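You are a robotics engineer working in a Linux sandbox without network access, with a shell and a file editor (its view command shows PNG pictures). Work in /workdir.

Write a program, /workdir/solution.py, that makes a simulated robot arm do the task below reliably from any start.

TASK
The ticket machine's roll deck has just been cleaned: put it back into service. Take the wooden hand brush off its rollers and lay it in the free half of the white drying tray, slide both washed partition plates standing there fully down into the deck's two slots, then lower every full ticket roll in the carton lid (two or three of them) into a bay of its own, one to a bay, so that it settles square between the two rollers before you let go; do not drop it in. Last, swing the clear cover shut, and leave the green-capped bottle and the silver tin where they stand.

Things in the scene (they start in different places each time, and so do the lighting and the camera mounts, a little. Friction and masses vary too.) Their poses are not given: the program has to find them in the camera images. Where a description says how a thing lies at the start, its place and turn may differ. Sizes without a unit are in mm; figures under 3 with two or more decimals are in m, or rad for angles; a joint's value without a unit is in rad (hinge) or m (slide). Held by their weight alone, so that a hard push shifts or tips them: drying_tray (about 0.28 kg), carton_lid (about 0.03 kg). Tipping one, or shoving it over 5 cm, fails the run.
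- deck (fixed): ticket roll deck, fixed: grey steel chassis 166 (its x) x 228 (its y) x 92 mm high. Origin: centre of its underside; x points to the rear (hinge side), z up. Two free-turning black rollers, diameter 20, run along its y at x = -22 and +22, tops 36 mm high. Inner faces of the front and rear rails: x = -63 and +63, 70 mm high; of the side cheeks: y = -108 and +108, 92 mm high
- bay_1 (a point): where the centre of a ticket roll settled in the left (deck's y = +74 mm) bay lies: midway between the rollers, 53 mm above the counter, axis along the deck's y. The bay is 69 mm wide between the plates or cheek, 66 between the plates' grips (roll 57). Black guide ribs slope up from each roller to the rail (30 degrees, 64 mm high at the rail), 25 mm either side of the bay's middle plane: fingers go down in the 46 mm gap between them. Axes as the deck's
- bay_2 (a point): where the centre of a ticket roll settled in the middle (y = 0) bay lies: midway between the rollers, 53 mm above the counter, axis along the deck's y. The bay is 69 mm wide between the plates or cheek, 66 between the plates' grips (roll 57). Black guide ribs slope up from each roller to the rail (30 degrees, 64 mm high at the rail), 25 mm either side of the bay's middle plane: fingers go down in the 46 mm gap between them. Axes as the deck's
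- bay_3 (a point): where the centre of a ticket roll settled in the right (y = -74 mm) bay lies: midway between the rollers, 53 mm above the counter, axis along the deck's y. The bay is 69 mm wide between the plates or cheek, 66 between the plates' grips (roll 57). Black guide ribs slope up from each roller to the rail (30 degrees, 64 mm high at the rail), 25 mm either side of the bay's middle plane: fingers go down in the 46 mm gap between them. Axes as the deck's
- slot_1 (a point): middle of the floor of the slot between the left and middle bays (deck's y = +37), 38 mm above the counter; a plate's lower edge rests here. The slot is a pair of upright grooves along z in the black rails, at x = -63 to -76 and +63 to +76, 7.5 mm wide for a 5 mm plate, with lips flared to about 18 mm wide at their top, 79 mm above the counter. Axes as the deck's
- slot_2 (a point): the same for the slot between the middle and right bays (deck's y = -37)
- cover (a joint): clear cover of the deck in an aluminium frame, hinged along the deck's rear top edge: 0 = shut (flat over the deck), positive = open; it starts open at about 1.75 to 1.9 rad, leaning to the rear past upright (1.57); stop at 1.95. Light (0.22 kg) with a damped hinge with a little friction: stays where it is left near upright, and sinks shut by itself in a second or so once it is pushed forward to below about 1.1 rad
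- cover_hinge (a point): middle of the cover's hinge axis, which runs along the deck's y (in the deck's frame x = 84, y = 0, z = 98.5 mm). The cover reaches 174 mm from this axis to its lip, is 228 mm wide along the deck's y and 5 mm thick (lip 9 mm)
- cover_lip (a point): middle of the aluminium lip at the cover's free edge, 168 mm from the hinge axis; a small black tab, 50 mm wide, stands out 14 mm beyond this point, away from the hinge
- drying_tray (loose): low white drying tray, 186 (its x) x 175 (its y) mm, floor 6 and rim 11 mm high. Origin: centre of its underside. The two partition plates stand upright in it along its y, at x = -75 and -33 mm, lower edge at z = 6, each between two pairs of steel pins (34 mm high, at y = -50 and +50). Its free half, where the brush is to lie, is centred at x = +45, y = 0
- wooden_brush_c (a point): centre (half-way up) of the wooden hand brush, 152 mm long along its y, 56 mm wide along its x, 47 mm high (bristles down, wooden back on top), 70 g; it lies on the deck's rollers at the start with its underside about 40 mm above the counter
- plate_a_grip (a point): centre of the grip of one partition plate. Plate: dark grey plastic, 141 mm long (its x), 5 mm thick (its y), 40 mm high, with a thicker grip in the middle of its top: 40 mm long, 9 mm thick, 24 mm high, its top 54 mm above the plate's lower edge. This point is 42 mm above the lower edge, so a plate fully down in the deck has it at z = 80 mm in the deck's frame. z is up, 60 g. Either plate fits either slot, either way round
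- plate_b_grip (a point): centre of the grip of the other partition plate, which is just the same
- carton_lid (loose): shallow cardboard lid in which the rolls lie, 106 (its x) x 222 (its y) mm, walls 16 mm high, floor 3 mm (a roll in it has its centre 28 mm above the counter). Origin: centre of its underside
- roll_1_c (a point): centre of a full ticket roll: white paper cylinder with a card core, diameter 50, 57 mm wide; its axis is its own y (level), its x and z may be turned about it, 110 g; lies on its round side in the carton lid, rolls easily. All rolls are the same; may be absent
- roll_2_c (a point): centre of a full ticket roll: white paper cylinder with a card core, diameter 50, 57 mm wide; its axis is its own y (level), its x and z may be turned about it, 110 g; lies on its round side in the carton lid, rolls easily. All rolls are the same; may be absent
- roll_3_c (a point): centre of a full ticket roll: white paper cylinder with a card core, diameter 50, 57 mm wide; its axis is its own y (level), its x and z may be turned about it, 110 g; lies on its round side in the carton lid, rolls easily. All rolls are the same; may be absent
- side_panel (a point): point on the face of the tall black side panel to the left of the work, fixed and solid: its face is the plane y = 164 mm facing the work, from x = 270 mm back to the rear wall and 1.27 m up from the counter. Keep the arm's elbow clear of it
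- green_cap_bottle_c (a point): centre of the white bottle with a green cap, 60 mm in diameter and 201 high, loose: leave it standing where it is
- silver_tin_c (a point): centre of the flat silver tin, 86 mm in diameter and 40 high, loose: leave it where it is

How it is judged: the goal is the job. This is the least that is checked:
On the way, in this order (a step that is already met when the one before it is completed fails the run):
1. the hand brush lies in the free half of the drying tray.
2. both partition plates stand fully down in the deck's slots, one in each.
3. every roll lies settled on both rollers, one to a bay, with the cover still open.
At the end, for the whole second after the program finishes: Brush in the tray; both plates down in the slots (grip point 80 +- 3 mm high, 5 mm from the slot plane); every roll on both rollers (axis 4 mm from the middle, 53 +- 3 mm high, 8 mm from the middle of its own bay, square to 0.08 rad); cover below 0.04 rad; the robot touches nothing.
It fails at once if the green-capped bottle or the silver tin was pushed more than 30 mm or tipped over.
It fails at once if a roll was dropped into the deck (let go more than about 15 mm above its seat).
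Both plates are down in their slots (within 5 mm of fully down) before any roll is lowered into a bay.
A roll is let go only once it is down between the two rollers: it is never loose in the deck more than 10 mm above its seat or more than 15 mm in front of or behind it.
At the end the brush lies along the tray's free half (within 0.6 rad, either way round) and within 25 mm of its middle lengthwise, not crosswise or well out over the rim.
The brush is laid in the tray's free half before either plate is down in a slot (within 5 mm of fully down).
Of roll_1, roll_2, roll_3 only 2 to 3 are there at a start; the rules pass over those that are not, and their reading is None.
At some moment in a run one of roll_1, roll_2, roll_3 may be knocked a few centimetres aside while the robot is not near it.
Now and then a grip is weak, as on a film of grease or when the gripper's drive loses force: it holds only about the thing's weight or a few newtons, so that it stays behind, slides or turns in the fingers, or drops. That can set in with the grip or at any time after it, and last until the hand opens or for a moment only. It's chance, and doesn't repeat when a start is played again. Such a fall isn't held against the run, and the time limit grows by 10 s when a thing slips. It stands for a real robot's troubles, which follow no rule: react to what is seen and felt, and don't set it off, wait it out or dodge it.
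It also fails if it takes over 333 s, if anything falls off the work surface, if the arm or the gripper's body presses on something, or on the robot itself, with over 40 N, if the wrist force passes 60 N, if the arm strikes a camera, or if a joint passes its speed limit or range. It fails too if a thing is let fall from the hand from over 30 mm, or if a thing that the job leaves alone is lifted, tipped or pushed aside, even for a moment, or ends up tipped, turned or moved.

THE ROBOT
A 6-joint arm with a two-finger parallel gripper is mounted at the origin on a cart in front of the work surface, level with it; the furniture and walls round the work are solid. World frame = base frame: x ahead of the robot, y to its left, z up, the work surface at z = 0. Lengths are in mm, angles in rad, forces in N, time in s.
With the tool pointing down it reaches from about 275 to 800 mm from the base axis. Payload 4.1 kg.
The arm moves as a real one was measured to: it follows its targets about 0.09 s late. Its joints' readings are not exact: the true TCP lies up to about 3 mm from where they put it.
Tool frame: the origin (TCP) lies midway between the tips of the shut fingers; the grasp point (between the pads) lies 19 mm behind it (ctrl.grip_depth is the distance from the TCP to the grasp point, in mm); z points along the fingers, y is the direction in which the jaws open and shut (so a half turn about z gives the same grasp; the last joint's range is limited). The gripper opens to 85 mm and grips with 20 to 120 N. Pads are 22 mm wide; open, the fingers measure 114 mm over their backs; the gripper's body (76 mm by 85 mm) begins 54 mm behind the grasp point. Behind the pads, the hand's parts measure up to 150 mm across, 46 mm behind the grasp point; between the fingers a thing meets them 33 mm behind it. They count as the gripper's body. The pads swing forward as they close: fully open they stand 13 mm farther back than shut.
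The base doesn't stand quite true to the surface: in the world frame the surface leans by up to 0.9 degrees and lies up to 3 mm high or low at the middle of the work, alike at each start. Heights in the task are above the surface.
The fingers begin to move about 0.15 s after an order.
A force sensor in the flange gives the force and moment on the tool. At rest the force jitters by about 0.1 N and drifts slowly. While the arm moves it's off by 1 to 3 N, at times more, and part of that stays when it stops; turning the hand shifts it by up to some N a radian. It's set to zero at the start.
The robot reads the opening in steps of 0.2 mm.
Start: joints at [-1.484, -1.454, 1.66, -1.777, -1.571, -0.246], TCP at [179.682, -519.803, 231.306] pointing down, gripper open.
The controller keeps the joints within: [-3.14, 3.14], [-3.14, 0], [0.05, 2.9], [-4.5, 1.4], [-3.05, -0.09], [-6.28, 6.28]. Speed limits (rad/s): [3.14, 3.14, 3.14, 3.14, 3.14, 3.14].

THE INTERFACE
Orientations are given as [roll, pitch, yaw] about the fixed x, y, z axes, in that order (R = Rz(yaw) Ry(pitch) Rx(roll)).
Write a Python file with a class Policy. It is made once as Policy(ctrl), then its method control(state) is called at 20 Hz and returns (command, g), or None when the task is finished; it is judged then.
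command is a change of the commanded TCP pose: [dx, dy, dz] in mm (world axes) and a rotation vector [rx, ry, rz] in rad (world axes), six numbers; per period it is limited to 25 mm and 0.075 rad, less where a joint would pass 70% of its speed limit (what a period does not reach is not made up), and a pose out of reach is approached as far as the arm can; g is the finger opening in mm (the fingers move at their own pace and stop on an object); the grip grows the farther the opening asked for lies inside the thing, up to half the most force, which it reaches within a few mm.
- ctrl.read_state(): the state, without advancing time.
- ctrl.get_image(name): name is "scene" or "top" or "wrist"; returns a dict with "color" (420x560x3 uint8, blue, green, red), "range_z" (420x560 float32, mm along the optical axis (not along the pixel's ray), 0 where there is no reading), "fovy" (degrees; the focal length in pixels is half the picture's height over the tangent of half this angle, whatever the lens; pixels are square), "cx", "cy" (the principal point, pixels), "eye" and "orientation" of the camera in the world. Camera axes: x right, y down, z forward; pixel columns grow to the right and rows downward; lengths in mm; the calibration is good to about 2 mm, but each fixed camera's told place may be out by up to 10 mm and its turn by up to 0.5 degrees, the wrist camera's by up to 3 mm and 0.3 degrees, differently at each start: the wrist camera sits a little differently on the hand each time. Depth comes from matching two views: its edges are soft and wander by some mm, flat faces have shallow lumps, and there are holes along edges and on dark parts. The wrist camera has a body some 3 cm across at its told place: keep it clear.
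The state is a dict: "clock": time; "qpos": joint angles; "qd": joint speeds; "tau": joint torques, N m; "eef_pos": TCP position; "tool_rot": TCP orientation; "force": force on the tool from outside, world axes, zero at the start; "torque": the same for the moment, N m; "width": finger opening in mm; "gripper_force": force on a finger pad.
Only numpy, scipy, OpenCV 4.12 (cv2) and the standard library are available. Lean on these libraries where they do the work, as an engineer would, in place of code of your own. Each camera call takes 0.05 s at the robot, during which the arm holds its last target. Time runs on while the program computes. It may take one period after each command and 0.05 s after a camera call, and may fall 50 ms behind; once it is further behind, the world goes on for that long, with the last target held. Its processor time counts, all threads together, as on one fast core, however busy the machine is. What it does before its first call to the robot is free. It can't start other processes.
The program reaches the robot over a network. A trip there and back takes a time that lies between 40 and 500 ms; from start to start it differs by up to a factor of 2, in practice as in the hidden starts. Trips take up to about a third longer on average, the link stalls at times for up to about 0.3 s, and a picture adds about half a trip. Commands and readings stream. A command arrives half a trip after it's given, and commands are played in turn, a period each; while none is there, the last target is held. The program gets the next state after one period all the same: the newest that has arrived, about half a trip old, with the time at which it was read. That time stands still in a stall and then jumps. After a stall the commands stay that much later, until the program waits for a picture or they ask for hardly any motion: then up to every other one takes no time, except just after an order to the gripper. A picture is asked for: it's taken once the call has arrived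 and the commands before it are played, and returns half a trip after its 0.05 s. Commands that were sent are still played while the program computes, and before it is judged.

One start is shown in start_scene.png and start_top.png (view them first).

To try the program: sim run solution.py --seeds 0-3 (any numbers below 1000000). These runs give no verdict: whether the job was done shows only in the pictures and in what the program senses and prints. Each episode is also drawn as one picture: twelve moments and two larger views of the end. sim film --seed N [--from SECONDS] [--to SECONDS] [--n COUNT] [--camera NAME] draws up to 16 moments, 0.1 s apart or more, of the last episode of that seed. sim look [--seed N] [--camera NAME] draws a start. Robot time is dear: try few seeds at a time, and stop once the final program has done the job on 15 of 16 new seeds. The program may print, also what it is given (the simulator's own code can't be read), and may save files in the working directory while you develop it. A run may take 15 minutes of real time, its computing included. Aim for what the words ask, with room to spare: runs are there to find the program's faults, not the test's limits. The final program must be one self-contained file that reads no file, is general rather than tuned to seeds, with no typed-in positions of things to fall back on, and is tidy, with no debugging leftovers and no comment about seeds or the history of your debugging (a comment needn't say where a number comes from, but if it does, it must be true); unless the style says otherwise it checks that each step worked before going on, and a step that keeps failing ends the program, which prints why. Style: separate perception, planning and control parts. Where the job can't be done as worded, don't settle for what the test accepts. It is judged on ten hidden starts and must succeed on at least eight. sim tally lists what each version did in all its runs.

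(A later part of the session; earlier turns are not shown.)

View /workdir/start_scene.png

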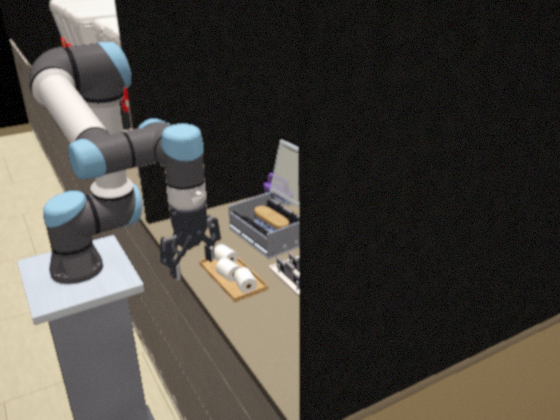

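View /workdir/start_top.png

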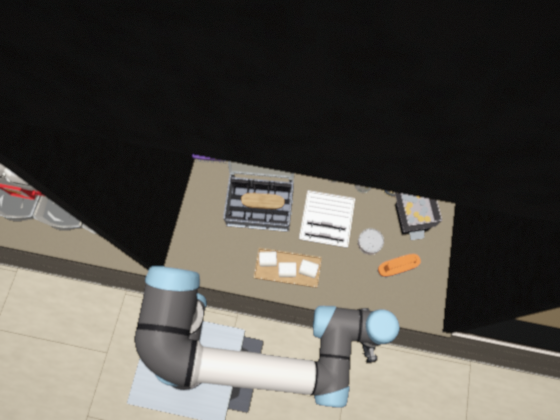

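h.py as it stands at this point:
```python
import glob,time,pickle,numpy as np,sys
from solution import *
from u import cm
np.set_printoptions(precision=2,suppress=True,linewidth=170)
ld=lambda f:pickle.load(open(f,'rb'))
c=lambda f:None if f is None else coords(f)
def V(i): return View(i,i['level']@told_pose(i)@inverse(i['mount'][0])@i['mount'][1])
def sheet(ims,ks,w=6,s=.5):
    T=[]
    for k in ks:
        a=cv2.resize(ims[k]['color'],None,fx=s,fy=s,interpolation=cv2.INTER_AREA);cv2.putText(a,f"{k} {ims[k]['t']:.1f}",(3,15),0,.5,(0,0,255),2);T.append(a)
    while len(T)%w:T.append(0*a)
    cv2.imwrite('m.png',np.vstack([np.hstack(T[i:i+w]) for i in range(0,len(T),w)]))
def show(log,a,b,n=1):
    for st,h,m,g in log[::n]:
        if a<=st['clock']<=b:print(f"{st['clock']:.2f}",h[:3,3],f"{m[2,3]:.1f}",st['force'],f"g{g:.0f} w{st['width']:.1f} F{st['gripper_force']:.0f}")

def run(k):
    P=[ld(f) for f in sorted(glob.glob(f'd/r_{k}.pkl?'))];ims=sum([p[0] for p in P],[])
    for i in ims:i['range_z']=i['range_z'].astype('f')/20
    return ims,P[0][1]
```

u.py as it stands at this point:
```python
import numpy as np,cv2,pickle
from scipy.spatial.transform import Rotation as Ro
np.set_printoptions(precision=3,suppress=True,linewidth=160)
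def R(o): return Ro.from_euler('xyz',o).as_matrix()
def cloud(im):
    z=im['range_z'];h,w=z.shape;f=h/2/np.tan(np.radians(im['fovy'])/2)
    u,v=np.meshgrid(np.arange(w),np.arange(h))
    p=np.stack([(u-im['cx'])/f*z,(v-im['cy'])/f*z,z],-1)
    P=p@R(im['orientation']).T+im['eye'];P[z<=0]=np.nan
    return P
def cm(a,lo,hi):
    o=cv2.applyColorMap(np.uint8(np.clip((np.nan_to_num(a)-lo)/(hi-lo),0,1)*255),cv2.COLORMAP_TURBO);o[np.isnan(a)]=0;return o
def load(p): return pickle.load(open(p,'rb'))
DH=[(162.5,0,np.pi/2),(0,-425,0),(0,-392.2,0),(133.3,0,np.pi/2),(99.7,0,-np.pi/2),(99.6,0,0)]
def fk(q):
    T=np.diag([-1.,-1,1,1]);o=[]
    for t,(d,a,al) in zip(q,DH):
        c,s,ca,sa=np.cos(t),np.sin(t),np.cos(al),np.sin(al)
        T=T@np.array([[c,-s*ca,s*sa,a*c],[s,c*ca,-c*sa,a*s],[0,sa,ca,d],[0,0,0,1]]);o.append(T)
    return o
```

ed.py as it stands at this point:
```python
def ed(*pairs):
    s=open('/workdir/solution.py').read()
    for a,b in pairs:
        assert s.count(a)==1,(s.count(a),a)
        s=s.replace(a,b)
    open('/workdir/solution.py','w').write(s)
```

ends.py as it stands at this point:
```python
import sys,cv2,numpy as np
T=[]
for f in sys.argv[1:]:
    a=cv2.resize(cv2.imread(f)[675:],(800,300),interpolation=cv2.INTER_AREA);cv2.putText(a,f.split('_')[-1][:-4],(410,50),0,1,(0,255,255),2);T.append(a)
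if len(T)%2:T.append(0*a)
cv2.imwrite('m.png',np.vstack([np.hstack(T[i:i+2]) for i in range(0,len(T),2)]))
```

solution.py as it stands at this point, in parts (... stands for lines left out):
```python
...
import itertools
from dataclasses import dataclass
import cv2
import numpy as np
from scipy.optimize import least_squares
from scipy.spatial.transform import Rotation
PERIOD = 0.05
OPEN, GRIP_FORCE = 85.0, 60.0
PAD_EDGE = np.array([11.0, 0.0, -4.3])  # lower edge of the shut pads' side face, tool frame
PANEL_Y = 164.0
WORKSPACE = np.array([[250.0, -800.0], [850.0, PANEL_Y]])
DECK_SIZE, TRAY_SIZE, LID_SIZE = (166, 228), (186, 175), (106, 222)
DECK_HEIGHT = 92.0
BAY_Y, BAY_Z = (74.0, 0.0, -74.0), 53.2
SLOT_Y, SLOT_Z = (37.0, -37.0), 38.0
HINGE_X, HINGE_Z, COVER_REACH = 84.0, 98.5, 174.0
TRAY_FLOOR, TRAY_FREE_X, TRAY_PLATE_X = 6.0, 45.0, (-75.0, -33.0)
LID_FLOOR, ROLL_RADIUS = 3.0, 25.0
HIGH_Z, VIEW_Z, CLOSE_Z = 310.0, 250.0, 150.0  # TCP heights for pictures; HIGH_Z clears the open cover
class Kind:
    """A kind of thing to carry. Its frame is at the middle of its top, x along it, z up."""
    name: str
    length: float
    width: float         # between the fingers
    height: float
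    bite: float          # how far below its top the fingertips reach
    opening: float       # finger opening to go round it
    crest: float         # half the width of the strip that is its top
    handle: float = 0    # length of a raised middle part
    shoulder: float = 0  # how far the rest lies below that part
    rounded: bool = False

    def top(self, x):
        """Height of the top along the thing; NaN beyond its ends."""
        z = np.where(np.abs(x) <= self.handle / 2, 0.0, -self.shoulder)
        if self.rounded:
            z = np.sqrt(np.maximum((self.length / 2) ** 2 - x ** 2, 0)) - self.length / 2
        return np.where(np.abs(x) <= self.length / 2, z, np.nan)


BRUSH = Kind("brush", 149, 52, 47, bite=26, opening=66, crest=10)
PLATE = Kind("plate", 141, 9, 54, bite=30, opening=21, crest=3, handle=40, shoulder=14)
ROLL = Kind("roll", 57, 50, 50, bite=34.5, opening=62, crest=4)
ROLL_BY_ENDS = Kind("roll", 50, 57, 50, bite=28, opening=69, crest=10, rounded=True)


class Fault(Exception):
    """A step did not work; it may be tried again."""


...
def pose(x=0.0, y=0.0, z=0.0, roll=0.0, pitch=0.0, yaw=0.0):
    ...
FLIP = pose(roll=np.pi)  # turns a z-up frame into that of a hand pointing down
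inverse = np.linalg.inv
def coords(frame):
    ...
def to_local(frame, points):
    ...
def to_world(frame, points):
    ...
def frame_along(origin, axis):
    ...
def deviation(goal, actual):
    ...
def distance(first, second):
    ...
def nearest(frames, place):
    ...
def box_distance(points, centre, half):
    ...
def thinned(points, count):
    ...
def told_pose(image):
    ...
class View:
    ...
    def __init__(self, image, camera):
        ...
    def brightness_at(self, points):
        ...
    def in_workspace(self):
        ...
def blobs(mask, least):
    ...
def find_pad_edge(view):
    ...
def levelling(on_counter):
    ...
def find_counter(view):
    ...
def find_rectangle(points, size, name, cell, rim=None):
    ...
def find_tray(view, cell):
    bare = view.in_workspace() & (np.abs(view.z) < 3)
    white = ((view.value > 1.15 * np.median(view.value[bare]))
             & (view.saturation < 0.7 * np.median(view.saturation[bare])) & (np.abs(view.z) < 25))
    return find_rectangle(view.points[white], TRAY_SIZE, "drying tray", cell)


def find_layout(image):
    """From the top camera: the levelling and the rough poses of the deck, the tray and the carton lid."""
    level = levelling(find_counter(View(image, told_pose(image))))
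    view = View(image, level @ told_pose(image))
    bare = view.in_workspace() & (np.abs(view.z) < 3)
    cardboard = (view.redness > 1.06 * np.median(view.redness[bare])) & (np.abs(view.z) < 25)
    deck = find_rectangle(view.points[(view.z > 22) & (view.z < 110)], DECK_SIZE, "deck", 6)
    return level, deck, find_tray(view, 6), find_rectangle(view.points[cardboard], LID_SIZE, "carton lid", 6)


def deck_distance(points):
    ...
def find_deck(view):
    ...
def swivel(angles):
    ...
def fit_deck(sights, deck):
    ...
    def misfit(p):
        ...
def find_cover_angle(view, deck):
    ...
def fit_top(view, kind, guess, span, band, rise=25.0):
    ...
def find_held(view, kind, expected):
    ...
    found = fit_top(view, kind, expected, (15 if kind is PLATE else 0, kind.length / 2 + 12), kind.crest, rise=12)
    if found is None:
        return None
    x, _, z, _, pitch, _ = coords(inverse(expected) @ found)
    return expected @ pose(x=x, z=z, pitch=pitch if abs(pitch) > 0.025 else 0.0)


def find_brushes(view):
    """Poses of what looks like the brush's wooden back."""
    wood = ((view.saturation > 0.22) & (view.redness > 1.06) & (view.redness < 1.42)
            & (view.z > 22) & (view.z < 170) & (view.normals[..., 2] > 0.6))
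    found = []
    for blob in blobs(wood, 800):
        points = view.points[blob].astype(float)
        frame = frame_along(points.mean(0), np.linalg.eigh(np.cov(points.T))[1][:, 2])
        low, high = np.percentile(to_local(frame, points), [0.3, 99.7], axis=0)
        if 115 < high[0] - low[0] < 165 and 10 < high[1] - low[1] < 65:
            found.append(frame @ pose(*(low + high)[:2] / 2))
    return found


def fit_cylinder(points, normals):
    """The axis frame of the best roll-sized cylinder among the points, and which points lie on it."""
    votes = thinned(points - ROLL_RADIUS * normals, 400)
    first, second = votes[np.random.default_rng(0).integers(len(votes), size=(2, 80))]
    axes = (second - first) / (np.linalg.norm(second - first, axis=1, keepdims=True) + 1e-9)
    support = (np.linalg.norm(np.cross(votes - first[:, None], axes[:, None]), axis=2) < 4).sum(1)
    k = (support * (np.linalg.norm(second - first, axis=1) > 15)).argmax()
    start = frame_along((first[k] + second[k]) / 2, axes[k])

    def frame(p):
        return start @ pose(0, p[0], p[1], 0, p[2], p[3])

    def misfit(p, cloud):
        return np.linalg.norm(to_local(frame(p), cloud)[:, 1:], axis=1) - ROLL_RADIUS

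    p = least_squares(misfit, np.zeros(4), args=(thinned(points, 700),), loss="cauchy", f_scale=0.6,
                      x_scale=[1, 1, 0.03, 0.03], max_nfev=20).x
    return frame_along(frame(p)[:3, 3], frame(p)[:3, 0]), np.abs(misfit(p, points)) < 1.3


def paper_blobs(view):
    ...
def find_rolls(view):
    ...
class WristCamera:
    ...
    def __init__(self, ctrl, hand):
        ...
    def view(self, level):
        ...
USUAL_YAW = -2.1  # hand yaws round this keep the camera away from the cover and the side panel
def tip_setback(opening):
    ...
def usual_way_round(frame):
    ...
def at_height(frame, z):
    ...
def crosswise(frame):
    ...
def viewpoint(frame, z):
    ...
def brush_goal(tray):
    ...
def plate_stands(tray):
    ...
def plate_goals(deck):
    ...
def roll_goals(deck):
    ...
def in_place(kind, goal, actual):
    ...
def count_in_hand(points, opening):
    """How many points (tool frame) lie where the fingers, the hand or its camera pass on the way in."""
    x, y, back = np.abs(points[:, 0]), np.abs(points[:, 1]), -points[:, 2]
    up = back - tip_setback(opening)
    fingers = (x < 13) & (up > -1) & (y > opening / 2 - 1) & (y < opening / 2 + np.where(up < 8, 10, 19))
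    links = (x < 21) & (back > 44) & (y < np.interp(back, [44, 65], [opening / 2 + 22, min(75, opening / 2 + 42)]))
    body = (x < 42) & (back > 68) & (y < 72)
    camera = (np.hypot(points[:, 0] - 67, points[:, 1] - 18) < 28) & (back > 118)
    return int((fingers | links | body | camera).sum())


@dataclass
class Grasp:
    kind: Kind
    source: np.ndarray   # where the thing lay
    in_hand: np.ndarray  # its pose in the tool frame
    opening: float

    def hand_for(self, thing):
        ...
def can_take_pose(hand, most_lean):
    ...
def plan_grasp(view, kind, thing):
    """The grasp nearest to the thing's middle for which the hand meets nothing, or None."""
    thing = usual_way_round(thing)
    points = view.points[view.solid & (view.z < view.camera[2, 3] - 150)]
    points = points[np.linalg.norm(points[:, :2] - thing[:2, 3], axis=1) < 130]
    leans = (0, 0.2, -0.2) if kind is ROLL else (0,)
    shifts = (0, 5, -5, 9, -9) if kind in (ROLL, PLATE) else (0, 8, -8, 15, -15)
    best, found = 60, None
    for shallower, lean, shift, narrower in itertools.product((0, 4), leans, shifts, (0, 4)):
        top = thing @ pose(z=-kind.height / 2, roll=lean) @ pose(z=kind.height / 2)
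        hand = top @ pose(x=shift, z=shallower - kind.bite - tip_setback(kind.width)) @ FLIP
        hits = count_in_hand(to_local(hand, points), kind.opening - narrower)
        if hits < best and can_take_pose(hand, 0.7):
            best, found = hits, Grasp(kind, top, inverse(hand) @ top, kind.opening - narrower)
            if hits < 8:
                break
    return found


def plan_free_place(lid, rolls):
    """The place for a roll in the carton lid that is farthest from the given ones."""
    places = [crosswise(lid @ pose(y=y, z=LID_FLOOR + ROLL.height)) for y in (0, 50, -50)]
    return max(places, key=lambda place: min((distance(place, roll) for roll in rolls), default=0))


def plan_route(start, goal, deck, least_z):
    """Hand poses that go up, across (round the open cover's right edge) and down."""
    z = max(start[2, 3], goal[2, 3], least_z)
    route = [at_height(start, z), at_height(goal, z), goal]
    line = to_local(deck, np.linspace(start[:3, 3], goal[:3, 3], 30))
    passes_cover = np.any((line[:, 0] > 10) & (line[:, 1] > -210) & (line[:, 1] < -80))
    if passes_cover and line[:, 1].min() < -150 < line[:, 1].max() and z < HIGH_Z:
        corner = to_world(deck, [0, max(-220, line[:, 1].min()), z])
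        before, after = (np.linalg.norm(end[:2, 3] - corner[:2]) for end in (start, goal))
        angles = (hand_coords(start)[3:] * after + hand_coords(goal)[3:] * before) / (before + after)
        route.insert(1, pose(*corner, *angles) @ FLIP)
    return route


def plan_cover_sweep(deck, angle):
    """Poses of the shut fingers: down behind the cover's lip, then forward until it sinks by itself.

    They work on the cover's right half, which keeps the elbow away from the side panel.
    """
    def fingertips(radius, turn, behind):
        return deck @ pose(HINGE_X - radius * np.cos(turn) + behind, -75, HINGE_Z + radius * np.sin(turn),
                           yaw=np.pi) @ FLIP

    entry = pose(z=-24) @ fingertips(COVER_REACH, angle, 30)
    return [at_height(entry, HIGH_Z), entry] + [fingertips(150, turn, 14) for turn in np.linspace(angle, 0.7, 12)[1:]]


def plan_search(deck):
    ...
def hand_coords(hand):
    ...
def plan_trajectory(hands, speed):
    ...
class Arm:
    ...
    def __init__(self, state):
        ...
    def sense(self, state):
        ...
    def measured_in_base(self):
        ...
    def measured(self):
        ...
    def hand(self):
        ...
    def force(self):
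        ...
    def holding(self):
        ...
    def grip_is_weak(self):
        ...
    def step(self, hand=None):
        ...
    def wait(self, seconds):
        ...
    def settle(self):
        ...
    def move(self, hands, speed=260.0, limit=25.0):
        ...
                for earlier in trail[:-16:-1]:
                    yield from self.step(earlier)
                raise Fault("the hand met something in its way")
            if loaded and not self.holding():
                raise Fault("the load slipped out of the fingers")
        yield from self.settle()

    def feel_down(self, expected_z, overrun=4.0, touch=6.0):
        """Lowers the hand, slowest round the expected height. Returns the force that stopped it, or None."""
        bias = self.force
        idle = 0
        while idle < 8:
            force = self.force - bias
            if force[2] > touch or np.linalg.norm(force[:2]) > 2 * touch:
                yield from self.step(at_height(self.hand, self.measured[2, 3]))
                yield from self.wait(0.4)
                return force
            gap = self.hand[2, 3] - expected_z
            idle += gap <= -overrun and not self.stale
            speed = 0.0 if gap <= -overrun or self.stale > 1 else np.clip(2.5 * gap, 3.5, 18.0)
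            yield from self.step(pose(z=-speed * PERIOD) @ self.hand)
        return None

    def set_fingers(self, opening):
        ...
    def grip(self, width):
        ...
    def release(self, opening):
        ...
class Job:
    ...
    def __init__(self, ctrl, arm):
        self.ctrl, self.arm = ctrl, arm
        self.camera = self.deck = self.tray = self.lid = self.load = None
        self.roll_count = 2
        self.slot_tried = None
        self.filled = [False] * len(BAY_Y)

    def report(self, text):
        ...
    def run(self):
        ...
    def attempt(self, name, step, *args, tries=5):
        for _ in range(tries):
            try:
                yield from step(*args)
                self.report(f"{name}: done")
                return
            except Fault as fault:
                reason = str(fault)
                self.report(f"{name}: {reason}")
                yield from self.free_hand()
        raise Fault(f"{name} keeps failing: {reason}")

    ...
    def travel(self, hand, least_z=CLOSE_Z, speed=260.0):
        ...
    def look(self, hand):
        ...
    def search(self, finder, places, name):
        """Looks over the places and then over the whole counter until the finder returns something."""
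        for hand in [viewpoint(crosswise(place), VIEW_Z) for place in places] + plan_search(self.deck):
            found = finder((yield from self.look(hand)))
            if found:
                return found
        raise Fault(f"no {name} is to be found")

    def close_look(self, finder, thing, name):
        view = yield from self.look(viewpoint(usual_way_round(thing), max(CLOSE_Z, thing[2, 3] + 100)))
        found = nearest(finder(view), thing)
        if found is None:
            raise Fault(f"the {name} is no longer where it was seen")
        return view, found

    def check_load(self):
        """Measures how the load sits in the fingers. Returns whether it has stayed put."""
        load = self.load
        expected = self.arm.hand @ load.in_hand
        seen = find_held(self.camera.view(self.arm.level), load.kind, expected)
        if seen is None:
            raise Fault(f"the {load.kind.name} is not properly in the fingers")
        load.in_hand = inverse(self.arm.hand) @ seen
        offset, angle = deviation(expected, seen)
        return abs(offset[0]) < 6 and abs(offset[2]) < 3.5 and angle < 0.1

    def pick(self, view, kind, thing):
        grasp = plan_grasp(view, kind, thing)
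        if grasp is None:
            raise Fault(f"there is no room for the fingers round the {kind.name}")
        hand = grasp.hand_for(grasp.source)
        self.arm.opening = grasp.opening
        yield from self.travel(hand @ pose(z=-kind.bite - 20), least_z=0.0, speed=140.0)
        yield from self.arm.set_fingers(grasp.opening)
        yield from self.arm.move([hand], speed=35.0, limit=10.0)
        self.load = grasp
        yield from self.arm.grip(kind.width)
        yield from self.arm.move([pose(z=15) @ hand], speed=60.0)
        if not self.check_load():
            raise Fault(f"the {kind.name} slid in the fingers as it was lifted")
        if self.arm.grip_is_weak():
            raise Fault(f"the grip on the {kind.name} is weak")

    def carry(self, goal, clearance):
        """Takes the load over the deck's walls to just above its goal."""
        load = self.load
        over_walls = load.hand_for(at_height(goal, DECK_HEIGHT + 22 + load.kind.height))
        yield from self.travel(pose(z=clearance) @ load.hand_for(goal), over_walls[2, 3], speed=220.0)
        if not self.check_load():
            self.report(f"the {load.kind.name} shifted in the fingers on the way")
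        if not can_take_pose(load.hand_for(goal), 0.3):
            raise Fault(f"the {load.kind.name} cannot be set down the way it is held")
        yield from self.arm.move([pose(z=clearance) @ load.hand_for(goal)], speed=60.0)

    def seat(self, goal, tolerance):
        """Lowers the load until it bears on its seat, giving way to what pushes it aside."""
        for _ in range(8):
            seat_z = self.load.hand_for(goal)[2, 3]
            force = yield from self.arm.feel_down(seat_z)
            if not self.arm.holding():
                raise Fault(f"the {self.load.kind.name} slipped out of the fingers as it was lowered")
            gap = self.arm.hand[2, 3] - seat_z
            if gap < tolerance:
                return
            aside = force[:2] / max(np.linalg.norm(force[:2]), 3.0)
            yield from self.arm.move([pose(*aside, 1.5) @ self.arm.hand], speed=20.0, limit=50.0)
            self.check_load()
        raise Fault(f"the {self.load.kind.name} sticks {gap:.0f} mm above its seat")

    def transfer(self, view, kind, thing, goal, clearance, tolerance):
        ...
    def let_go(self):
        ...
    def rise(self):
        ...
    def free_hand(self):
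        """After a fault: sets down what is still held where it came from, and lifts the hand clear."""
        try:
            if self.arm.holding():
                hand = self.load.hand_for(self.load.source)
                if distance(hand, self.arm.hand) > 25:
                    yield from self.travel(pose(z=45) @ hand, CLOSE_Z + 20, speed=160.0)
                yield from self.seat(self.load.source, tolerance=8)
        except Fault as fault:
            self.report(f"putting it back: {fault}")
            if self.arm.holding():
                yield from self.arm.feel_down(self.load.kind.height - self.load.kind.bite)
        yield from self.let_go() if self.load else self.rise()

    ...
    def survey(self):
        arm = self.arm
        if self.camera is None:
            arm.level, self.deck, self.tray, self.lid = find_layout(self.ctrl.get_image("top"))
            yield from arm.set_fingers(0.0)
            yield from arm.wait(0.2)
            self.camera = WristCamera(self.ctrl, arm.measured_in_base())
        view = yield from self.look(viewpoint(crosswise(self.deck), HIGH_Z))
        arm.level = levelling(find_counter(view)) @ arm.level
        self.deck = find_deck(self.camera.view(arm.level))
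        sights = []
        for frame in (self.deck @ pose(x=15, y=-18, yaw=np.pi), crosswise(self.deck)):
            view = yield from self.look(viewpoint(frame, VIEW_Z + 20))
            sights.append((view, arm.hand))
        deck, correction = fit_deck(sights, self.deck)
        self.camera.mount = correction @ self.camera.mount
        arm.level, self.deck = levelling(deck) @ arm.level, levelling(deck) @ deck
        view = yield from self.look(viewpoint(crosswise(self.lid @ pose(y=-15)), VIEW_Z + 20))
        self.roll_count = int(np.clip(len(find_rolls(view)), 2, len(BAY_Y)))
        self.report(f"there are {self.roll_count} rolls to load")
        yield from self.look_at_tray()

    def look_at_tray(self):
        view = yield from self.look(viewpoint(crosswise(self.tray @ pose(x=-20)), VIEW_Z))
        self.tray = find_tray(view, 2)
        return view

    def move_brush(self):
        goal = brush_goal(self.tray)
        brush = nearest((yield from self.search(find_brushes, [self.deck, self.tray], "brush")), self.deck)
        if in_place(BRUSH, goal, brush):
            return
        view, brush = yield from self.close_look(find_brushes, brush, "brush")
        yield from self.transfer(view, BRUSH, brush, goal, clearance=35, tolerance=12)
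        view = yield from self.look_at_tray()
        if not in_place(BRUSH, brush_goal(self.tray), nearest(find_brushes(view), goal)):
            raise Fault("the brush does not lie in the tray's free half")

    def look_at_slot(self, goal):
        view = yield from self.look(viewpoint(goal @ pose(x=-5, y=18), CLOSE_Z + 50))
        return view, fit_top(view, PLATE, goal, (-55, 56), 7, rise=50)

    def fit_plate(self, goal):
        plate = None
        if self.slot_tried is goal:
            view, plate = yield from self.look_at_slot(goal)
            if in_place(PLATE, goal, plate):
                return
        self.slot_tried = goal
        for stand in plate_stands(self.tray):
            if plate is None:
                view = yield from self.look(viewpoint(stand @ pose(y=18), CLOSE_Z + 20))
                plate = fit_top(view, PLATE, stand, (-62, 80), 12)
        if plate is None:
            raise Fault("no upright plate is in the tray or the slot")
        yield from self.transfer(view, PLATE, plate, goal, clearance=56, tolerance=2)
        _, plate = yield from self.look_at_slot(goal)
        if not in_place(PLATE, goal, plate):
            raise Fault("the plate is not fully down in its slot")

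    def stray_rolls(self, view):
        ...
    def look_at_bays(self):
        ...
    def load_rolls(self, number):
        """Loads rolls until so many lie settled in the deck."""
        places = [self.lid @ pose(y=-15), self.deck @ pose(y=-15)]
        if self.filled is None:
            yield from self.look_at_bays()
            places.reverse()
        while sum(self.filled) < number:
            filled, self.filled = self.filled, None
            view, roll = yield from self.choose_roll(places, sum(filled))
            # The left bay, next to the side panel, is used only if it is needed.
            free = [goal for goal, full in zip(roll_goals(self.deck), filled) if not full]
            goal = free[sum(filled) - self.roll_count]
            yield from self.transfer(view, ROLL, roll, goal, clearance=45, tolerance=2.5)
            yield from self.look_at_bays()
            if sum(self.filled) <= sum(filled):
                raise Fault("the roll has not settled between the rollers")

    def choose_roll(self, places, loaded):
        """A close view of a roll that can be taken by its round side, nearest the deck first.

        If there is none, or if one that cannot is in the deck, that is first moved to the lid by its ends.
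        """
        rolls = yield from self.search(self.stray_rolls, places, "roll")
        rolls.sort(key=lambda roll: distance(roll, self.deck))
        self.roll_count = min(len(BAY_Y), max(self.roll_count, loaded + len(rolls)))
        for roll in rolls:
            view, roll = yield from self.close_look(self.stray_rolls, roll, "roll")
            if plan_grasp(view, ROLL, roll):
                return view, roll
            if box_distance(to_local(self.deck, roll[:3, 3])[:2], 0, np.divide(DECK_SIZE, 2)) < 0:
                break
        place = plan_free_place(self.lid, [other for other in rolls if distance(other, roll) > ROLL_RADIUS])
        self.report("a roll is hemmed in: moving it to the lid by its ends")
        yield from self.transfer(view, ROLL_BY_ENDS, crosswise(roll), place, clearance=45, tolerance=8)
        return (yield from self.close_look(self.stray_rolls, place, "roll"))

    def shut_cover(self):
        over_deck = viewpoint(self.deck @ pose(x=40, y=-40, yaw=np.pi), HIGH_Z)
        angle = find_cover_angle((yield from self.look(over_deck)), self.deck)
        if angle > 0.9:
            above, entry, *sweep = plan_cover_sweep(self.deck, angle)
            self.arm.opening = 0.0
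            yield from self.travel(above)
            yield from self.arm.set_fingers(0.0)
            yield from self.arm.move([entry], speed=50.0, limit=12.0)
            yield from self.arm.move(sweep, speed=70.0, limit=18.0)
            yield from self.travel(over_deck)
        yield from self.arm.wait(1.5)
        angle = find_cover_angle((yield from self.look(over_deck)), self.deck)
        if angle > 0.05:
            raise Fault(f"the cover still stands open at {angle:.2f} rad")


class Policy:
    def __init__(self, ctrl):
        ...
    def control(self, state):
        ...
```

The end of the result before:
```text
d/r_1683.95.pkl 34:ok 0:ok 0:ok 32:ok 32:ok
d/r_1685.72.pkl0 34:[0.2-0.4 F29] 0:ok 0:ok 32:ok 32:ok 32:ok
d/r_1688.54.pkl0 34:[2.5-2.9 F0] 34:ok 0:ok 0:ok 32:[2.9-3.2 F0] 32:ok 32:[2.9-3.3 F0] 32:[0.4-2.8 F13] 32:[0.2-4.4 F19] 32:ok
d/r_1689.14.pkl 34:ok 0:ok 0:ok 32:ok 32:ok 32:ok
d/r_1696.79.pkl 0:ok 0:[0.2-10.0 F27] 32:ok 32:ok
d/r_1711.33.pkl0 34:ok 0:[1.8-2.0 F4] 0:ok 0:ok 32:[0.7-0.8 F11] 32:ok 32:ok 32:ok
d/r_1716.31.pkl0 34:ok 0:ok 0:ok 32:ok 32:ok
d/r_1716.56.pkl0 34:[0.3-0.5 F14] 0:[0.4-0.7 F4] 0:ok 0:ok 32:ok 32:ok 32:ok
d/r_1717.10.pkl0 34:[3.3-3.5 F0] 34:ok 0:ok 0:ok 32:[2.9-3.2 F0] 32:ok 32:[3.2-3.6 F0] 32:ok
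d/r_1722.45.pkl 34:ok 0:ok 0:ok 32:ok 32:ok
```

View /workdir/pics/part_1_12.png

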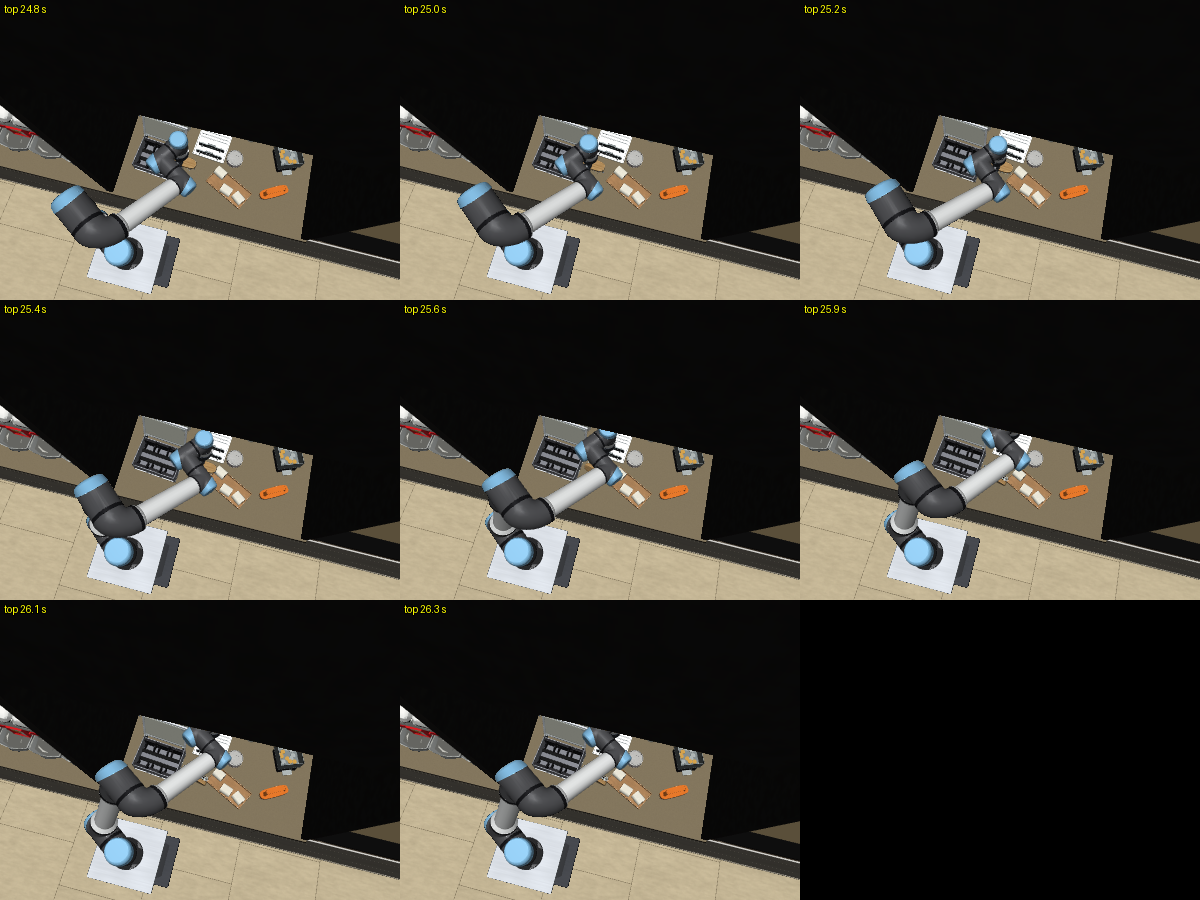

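```bash
cd /workdir; cat > clr.py <<'E'
from h import *
from u import fk
for f in sorted(glob.glob('d/r_*.pkl')+glob.glob('d/r_*.pkl0')):
  try: ims,log=run(f[4:11]) if f[-1]=='0' else ld(f)
  except Exception: continue
  deck=ims[-1]['deck'];P=[]
  for i in ims[6:]:
    if i['hand'][2,3]<240:continue
    v=V(i);p=v.points[v.solid&(v.z>66)&(v.z<i['hand'][2,3]-25)][::10];l=to_local(deck,p)
    P.append(p[~((abs(l[:,1])<125)&(l[:,0]<100+np.maximum(l[:,2]-95,0)*.38))&(p[:,1]<150)&(p[:,0]>600)])
  P=np.concatenate(P);T=P[P[:,2]>150];best=(999,);eb=(999,);wb=(999,)
  for st,h,m,g in log[::3]:
    l=to_local(h,P);d=np.minimum(box_distance(l,[0,0,-110],[42,75,65]),box_distance(l,[0,0,-25],[12,62,25]));k=d.argmin()
    if d[k]<best[0]:best=(round(d[k]),round(st['clock']),P[k])
    F=fk(st['qpos']);ax=-F[0][:3,2]
    pd=lambda p:np.hypot(max(270-p[0],0),max(164-p[1],0))
    e=min(pd(F[1][:3,3]+ax*o)-60 for o in(0,70,145));w=min(pd(F[4][:3,3])-45,pd(h[:3,3])-42)
    eb=min(eb,(round(e),round(st['clock'])));wb=min(wb,(round(w),round(st['clock'])))
  print(f[4:11],c(deck)[[0,1,5]],'clutter',best,'tall',T[T[:,0].argmin()] if len(T) else None,'zmax',P[:,2].max().round(),'elbow',eb,'wrist',wb)
E
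python3 clr.py
```

```text
1683.95 [448.02 -34.08  -0.11] clutter (43, 29, array([ 808.83, -281.18,   71.09], dtype=float32)) tall [ 621.46 -133.42  179.42] zmax 179.0 elbow (213, 111) wrist (115, 41)
1685.72 [553.88  14.84  -0.07] clutter (34, 28, array([ 711.72, -457.31,   71.2 ], dtype=float32)) tall [ 743.87 -192.24  155.91] zmax 156.0 elbow (156, 85) wrist (29, 82)
1688.54 [ 565.56 -119.77   -0.13] clutter (46, 44, array([ 725.24, -254.36,   98.7 ], dtype=float32)) tall [ 715.21 -481.78  150.37] zmax 170.0 elbow (186, 112) wrist (102, 194)
1689.14 [550.27   1.21   0.14] clutter (55, 25, array([ 714.42, -217.14,   83.74], dtype=float32)) tall [ 711.78 -204.8   150.57] zmax 166.0 elbow (168, 80) wrist (43, 76)
1696.79 [ 547.2  -141.66   -0.14] clutter (42, 114, array([ 722.98, -231.47,  201.13], dtype=float32)) tall [ 710.19 -231.72  153.07] zmax 201.0 elbow (206, 44) wrist (222, 40)
1711.33 [427.15 -55.34  -0.12] clutter (45, 32, array([ 805.04, -246.13,   72.14], dtype=float32)) tall None zmax 137.0 elbow (221, 170) wrist (99, 115)
1716.31 [504.6  -11.59   0.14] clutter (52, 27, array([ 716.37, -451.36,   67.43], dtype=float32)) tall [ 733.63 -174.84  156.2 ] zmax 166.0 elbow (180, 112) wrist (92, 41)
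1716.56 [504.33 -82.37  -0.03] clutter (17, 27, array([ 711.79, -458.3 ,   89.22], dtype=float32)) tall [ 685.36 -205.36  151.04] zmax 188.0 elbow (201, 100) wrist (126, 96)
1717.10 [542.51 -38.07  -0.08] clutter (91, 26, array([ 718.55, -446.66,   83.01], dtype=float32)) tall None zmax 149.0 elbow (174, 121) wrist (82, 116)
1722.45 [467.59 -62.48  -0.12] clutter (69, 32, array([ 807.79, -265.89,   68.24], dtype=float32)) tall None zmax 137.0 elbow (210, 120) wrist (143, 45)
```

```bash
cd /workdir; sed -i 's/ax=-F/ax=F/' clr.py; python3 clr.py | sed 's/clutter.*elbow/elbow/'; python3 - <<'E'
from ed import ed
s=open('solution.py').read()
def between(a,b): return s[s.index(a):s.index(b)]
ed(
("    rounded: bool = False\n","    curve: float = 0     # exponent of a top that curves down to the ends: 2 is a half circle\n"),
("""        if self.rounded:
            z = np.sqrt(np.maximum((self.length / 2) ** 2 - x ** 2, 0)) - self.length / 2
""","""        if self.curve:
            z = (np.sqrt(np.maximum(1 - np.abs(2 * x / self.length) ** self.curve, 0)) - 1) * self.height / 2
"""),
("crest=10, rounded=True)","crest=10, curve=2)"),
("PLATE = Kind(","BRUSH_ON_SIDE = Kind(\"brush\", 149, 45, 50, bite=30, opening=72, crest=18, curve=3.5)\nPLATE = Kind("),
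("""def find_layout(image):""",'''def find_lid(view, cell):
    bare = view.in_workspace() & (np.abs(view.z) < 2)
    cardboard = (view.redness > 1.06 * np.median(view.redness[bare])) & (np.abs(view.z) < 25)
    return find_rectangle(view.points[cardboard], LID_SIZE, "carton lid", cell)


def find_layout(image):'''),
("""    bare = view.in_workspace() & (np.abs(view.z) < 3)
    cardboard = (view.redness > 1.06 * np.median(view.redness[bare])) & (np.abs(view.z) < 25)
    deck =""","    deck ="),
("""find_rectangle(view.points[cardboard], LID_SIZE, "carton lid", 6)""","find_lid(view, 6)"),
(between("def find_brushes","def fit_cylinder"),'''def find_brushes(view):
    """The brushes in view, known by their wooden back and blue bristles, as (pose, kind) pairs."""
    raised = (view.z > 22) & (view.z < 170)
    wood = (view.saturation > 0.22) & (view.redness > 1.06) & (view.redness < 1.42) & (view.normals[..., 2] > 0.6)
    bristles = view.points[raised & (view.colour[..., 0] > 1.3 * view.colour[..., 2])]
    found = []
    for blob in blobs(raised & wood, 600):
        points = view.points[blob].astype(float)
        frame = frame_along(points.mean(0), np.linalg.eigh(np.cov(points.T))[1][:, 2])
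        low, high = np.percentile(to_local(frame, points)[:, :2], [0.3, 99.7], axis=0)
        frame = frame @ pose(*(low + high) / 2)
        length, width = high - low
        if 115 < length < 165 and 34 < width < 65:
            found.append((frame, BRUSH))
        elif 100 < length < 165 and width <= 34:
            beside = to_local(frame, bristles)
            beside = beside[box_distance(beside, 0, [75, 45, 30]) < 0, 1]
            if len(beside) > 30:
                top = np.percentile(to_local(frame, points)[:, 2], 90)
                found.append((frame @ pose(y=14 * np.sign(np.median(beside)), z=top), BRUSH_ON_SIDE))
    return found


def brush_poses(view):
    return [frame for frame, _ in find_brushes(view)]


'''),
("def plan_free_place(",'''def plan_brush_place(view, tray):
    """The place in the tray's free half, near its middle, that keeps the hand clear of tall things behind."""
    tall = view.points[view.solid & (view.z > 55) & (view.z < 210)]
    tall = tall[to_local(tray, tall)[:, 0] > TRAY_FREE_X + 35]

    def room(place):
        return np.min(box_distance(to_local(place, tall), [0, 0, 80], [25, 73, 70]), initial=20.0)

    return max((brush_goal(tray @ pose(x, y)) for x in (0, -7) for y in (0, 9, -9)), key=room)


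def plan_free_place('''),
(between("def plan_route","def plan_cover_sweep"),'''def over_deck(deck, frame):
    return box_distance(to_local(deck, frame[:3, 3])[:2], 0, np.divide(DECK_SIZE, 2)) < 0


def plan_route(start, goal, deck, least_z):
    """Hand poses that go up, across and down.

    Low routes enter and leave the deck along its rollers, over its right cheek, which keeps them
    clear of the open cover and of what stands behind and beside it.
    """
    z = max(start[2, 3], goal[2, 3], least_z)
    route = [at_height(start, z), at_height(goal, z), goal]
    outer = to_local(deck, (goal if over_deck(deck, start) else start)[:3, 3])
    if over_deck(deck, start) != over_deck(deck, goal) and outer[1] < -100 and z < HIGH_Z:
        corner = pose(*to_world(deck, [0, min(-175, outer[1]) if outer[0] > 0 else -175, z]))
        before, after = distance(start, corner), distance(goal, corner)
        angles = (hand_coords(start)[3:] * after + hand_coords(goal)[3:] * before) / (before + after)
        route.insert(1, corner @ pose(0, 0, 0, *angles) @ FLIP)
    return route


'''),
("            if box_distance(to_local(self.deck, roll[:3, 3])[:2], 0, np.divide(DECK_SIZE, 2)) < 0:\n","            if over_deck(self.deck, roll):\n"),
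("""        place = plan_free_place(self.lid, [other for other in rolls if distance(other, roll) > ROLL_RADIUS])
        self.report("a roll is hemmed in: moving it to the lid by its ends")
""","""        self.report("a roll is hemmed in: moving it to the lid by its ends")
        others = [other for other in (yield from self.look_at_lid()) if distance(other, roll) > ROLL_RADIUS]
        place = plan_free_place(self.lid, others)
        view, roll = yield from self.close_look(self.stray_rolls, roll, "roll")
"""),
("crosswise(roll), place, clearance=45, tolerance=8)","crosswise(roll), crosswise(place), clearance=30, tolerance=8)"),
("""        view = yield from self.look(viewpoint(crosswise(self.lid @ pose(y=-15)), VIEW_Z + 20))
        self.roll_count = int(np.clip(len(find_rolls(view)), 2, len(BAY_Y)))
        self.report(f"there are {self.roll_count} rolls to load")
        yield from self.look_at_tray()
""",'''        rolls = yield from self.look_at_lid()
        self.roll_count = int(np.clip(len(rolls), 2, len(BAY_Y)))
        self.report(f"{len(rolls)} rolls are in view")
        view = yield from self.look_at_tray()
        self.brush_place = plan_brush_place(view, self.tray)

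    def look_at_lid(self):
        """Notes where the lid is and returns the rolls in and round it."""
        view = yield from self.look(viewpoint(crosswise(self.lid @ pose(y=-20)), VIEW_Z + 20))
        self.lid = find_lid(view, 3)
        return find_rolls(view)
'''),
("self.lid = self.load = None","self.lid = self.brush_place = None\n        self.load = None  # the grasp on what the hand has taken\n        self.wary = False  # whether things may lie askew after a mishap"),
(between("    def move_brush","        view = yield from self.look_at_tray()\n        if not"),'''    def move_brush(self):
        goal = self.brush_place
        brush = nearest((yield from self.search(brush_poses, [self.deck, self.tray], "brush")), self.deck)
        if in_place(BRUSH, brush_goal(self.tray), brush):
            return
        view, brush = yield from self.close_look(brush_poses, brush, "brush")
        _, kind = min(find_brushes(view), key=lambda found: distance(found[0], brush))
        if kind is BRUSH_ON_SIDE:
            self.report("the brush has fallen on its side and is laid in the tray that way")
        yield from self.transfer(view, kind, brush, goal, clearance=20, tolerance=12)
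'''),
(between("    def close_look","    def check_load"),'''    def close_look(self, finder, thing, name):
        """A view from just above the thing and its pose, once two pictures agree that it lies still."""
        for _ in range(8):
            view = yield from self.look(viewpoint(usual_way_round(thing), max(CLOSE_Z, thing[2, 3] + 100)))
            earlier, thing = thing, nearest(finder(view), thing)
            if thing is None:
                raise Fault(f"the {name} is no longer where it was seen")
            offset, angle = deviation(earlier, thing)
            if abs(offset[0]) < 8 and abs(offset[1]) < 2 and angle < 0.15:
                return view, thing
        raise Fault(f"the {name} does not lie still")

'''),
("""        yield from self.arm.move([hand], speed=35.0, limit=10.0)
""","""        yield from self.arm.move([hand], speed=7.0 if self.wary or grasp.tight else 30.0, limit=8.0)
"""),
("    opening: float\n\n    def hand_for","    opening: float\n    tight: bool          # whether something is close to the fingers' way\n\n    def hand_for"),
("inverse(hand) @ top, kind.opening - narrower)\n","inverse(hand) @ top, kind.opening - narrower,\n                                      any((shallower, lean, shift, narrower, hits >= 8)))\n"),
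("hand @ pose(z=-kind.bite - 20)","hand @ pose(z=-kind.bite - 12)"),
("""        yield from self.travel(pose(z=clearance) @ load.hand_for(goal), over_walls[2, 3], speed=220.0)
""","""        over_walls = at_height(over_walls, max(over_walls[2, 3], self.arm.hand[2, 3] + 15))
        yield from self.travel(over_walls, least_z=0.0, speed=220.0)
"""),
("@ load.hand_for(goal)], speed=60.0)","@ load.hand_for(goal)], speed=50.0, limit=10.0)"),
("clearance=56","clearance=48"),
("goal, clearance=45, tolerance=2.5","goal, clearance=42, tolerance=2.5"),
("""Returns the force that stopped it, or None.\"\"\"
        bias = self.force
""","""Returns the force that it ends with.

        Stops at a touch, or when the grip changes, for the load may then have moved in the fingers.
        \"\"\"
        bias, weak = self.force, self.grip_is_weak()
"""),
("> 2 * touch:","> 2 * touch or self.grip_is_weak() != weak:"),
("np.clip(2.5 * gap, 3.5, 18.0)","np.clip(1.5 * gap, 3.0, fastest)"),
("expected_z, overrun=4.0","expected_z, fastest, overrun=4.0"),
("""@ self.hand)
        return None
""","""@ self.hand)
        return self.force - bias
"""),
("feel_down(seat_z)","feel_down(seat_z, 7.0 if self.wary else 12.0)"),
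("feel_down(self.load.kind.height - self.load.kind.bite)","feel_down(self.load.kind.height - self.load.kind.bite, 7.0)"),
("""                self.report(f"{name}: done")
""","""                self.report(f"{name}: done")
                self.wary = False
"""),
("""                yield from self.free_hand()
""","""                self.wary = self.wary or not self.arm.holding()
                yield from self.free_hand()
"""),
("""        over_deck = viewpoint(self.deck @ pose(x=40, y=-40, yaw=np.pi), HIGH_Z)
        angle = find_cover_angle((yield from self.look(over_deck)), self.deck)
""","""        lookout = viewpoint(self.deck @ pose(x=40, y=-40, yaw=np.pi), HIGH_Z)
        angle = find_cover_angle((yield from self.look(lookout)), self.deck)
"""),
("self.travel(over_deck)","self.travel(lookout)"),("self.look(over_deck)","self.look(lookout)"),
)
E
cat >> rec.txt <<'E'
E
sed -i 's/^PERIODIC = False/PERIODIC = False/' rec.txt
cat > hem.txt <<'E'
_pg = plan_grasp
_n = [0]
def plan_grasp(v, k, t):
    if k is ROLL_BY_ENDS: _n[0] = 1
    if k is ROLL and not _n[0] and HEM[0]: return None
    return _pg(v, k, t)
HEM = [False]
_cr = Job.choose_roll
def _cr2(s, p, loaded):
    HEM[0] = loaded == s.roll_count - 1
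    return (yield from _cr(s, p, loaded))
Job.choose_roll = _cr2
E
(cat solution.py rec.txt inj.txt hem.txt; echo "DROPS={'brush':(1,),'roll':(1,)}") > dev.py; sim run dev.py --seeds 10-13 > o.txt; grep -v -e '  place' -e '  feel' -e 'held plate' o.txt; sim tally | tail -2; python3 ends.py $(grep -o '/workdir/pics/.*png' o.txt)
```

View /workdir/m.png

```text
1683.95 [448.02 -34.08  -0.11] elbow (79, 112) wrist (115, 41)
1685.72 [553.88  14.84  -0.07] elbow (32, 132) wrist (29, 82)
1688.54 [ 565.56 -119.77   -0.13] elbow (50, 113) wrist (102, 194)
1689.14 [550.27   1.21   0.14] elbow (24, 126) wrist (43, 76)
1696.79 [ 547.2  -141.66   -0.14] elbow (67, 44) wrist (222, 40)
1711.33 [427.15 -55.34  -0.12] elbow (88, 170) wrist (99, 115)
1716.31 [504.6  -11.59   0.14] elbow (42, 113) wrist (92, 41)
1716.56 [504.33 -82.37  -0.03] elbow (57, 148) wrist (126, 96)
1717.10 [542.51 -38.07  -0.08] elbow (63, 121) wrist (82, 116)
1722.45 [467.59 -62.48  -0.12] elbow (70, 119) wrist (143, 45)
seed 10: ran (66.77 s, 0.91 s of it while the program computed)
  peaks (forces smoothed over 0.04 s; joint_speed as a share of its limit): {'wrist_N': 47.3, 'joint_speed': 0.4}
  printed:
     11.9 s: 2 rolls are in view
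     13.6 s: finding the work: done
       held brush [ 0.  -1.3  0. ]
       INJECT brush 22.9 [ -1. -32. 133.]
     24.3 s: laying the brush in the tray: the hand met something in its way
       held brush [ -9.   -10.34   0.  ]
     37.2 s: laying the brush in the tray: the brush slid in the fingers as it was lifted
       held brush [-3.   -1.12  0.  ]
       held brush [-0.   -0.03  0.04]
    Traceback (most recent call last):
      File "/workdir/dev.py", line 1054, in control
        try: r = _Base.control(s, st)
                 ~~~~~~~~~~~~~^^^^^^^
      File "/workdir/dev.py", line 1026, in control
        return next(self.commands, None)
      File "/workdir/dev.py", line 740, in run
        yield from self.attempt("laying the brush in the tray", self.move_brush)
      File "/workdir/dev.py", line 754, in attempt
        yield from step(*args)
      File "/workdir/dev.py", line 929, in move_brush
        if not in_place(BRUSH, brush_goal(self.tray), nearest(find_brushes(view), goal)):
                                                      ~~~~~~~^^^^^^^^^^^^^^^^^^^^^^^^^^
      File "/workdir/dev.py", line 106, in nearest
        return min(frames, key=lambda frame: distance(frame, place), default=None)
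      File "/workdir/dev.py", line 106, in <lambda>
        return min(frames, key=lambda frame: distance(frame, place), default=None)
                                             ~~~~~~~~^^^^^^^^^^^^^^
      File "/workdir/dev.py", line 102, in distance
        return np.linalg.norm(first[:2, 3] - second[:2, 3])
                              ~~~~~^^^^^^^
    TypeError: tuple indices must be integers or slices, not tuple
    
    d/r_1720.31.pkl
seed 11: ran (228.16 s, 3.17 s of it while the program computed)
  peaks (forces smoothed over 0.04 s; joint_speed as a share of its limit): {'wrist_N': 18.26, 'joint_speed': 0.55}
  printed:
     12.6 s: 3 rolls are in view
     14.6 s: finding the work: done
       held brush [0.   0.17 0.  ]
       INJECT brush 24.6 [  16. -205.  131.]
       held brush None
     25.5 s: laying the brush in the tray: the brush is not properly in the fingers
     31.4 s: laying the brush in the tray: done
     51.1 s: fitting plate 1: done
     73.1 s: fitting plate 2: done
       held roll [-0.  -0.8  0. ]
       INJECT roll 84.0 [ -29. -185.  127.]
     84.8 s: loading roll 1: the load slipped out of the fingers
       held roll [ 0.   -0.59  0.  ]
       held roll [-0.   -0.04  0.  ]
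    121.2 s: loading roll 1: done
       held roll [ 0.   -0.73  0.  ]
       held roll [ 0.   -0.06  0.  ]
    147.3 s: loading roll 2: done
    151.9 s: a roll is hemmed in: moving it to the lid by its ends
    156.8 s: loading roll 3: there is no room for the fingers round the roll
    169.6 s: a roll is hemmed in: moving it to the lid by its ends
    174.3 s: loading roll 3: there is no room for the fingers round the roll
    186.9 s: a roll is hemmed in: moving it to the lid by its ends
    191.7 s: loading roll 3: there is no room for the fingers round the roll
    204.1 s: a roll is hemmed in: moving it to the lid by its ends
    208.9 s: loading roll 3: there is no room for the fingers round the roll
    221.4 s: a roll is hemmed in: moving it to the lid by its ends
    226.2 s: loading roll 3: there is no room for the fingers round the roll
    226.2 s: stopped: loading roll 3 keeps failing: there is no room for the fingers round the roll
    d/r_1688.54.pkl
seed 12: ran (82.02 s, 0.7 s of it while the program computed)
  peaks (forces smoothed over 0.04 s; joint_speed as a share of its limit): {'wrist_N': 15.44, 'joint_speed': 0.4}
  printed:
     12.6 s: 3 rolls are in view
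     14.7 s: finding the work: done
       held brush [-1.5  -9.91  0.  ]
     23.2 s: laying the brush in the tray: the brush slid in the fingers as it was lifted
       held brush [-0.   -2.94  0.  ]
       INJECT brush 36.6 [   2. -214.  135.]
     37.5 s: laying the brush in the tray: the load slipped out of the fingers
     52.3 s: laying the brush in the tray: no brush is to be found
     66.1 s: laying the brush in the tray: no brush is to be found
     80.3 s: laying the brush in the tray: no brush is to be found
     80.3 s: stopped: laying the brush in the tray keeps failing: no brush is to be found
    d/r_1718.14.pkl
seed 13: ran (70.66 s, 1.01 s of it while the program computed)
  peaks (forces smoothed over 0.04 s; joint_speed as a share of its limit): {'wrist_N': 6.88, 'joint_speed': 0.45}
  printed:
     11.6 s: 3 rolls are in view
     13.1 s: finding the work: done
       held brush [ 0.   -0.37  0.  ]
       INJECT brush 22.3 [  -1. -142.  132.]
     23.3 s: laying the brush in the tray: the load slipped out of the fingers
     35.7 s: laying the brush in the tray: there is no room for the fingers round the brush
     46.9 s: laying the brush in the tray: there is no room for the fingers round the brush
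     57.9 s: laying the brush in the tray: there is no room for the fingers round the brush
     69.0 s: laying the brush in the tray: there is no room for the fingers round the brush
     69.0 s: stopped: laying the brush in the tray keeps failing: there is no room for the fingers round the brush
    d/r_1698.99.pkl
seed 10 drawn, picture: /workdir/pics/film_32_10.png
seed 11 drawn, picture: /workdir/pics/film_32_11.png
seed 12 drawn, picture: /workdir/pics/film_32_12.png
seed 13 drawn, picture: /workdir/pics/film_32_13.png
4 run
version 9, dev.py: 4 runs, on seeds 10-13; peak wrist force 47 N, highest fall 83 mm, largest shift of a thing to be left alone 40 mm
The program as it stands hasn't run.
```

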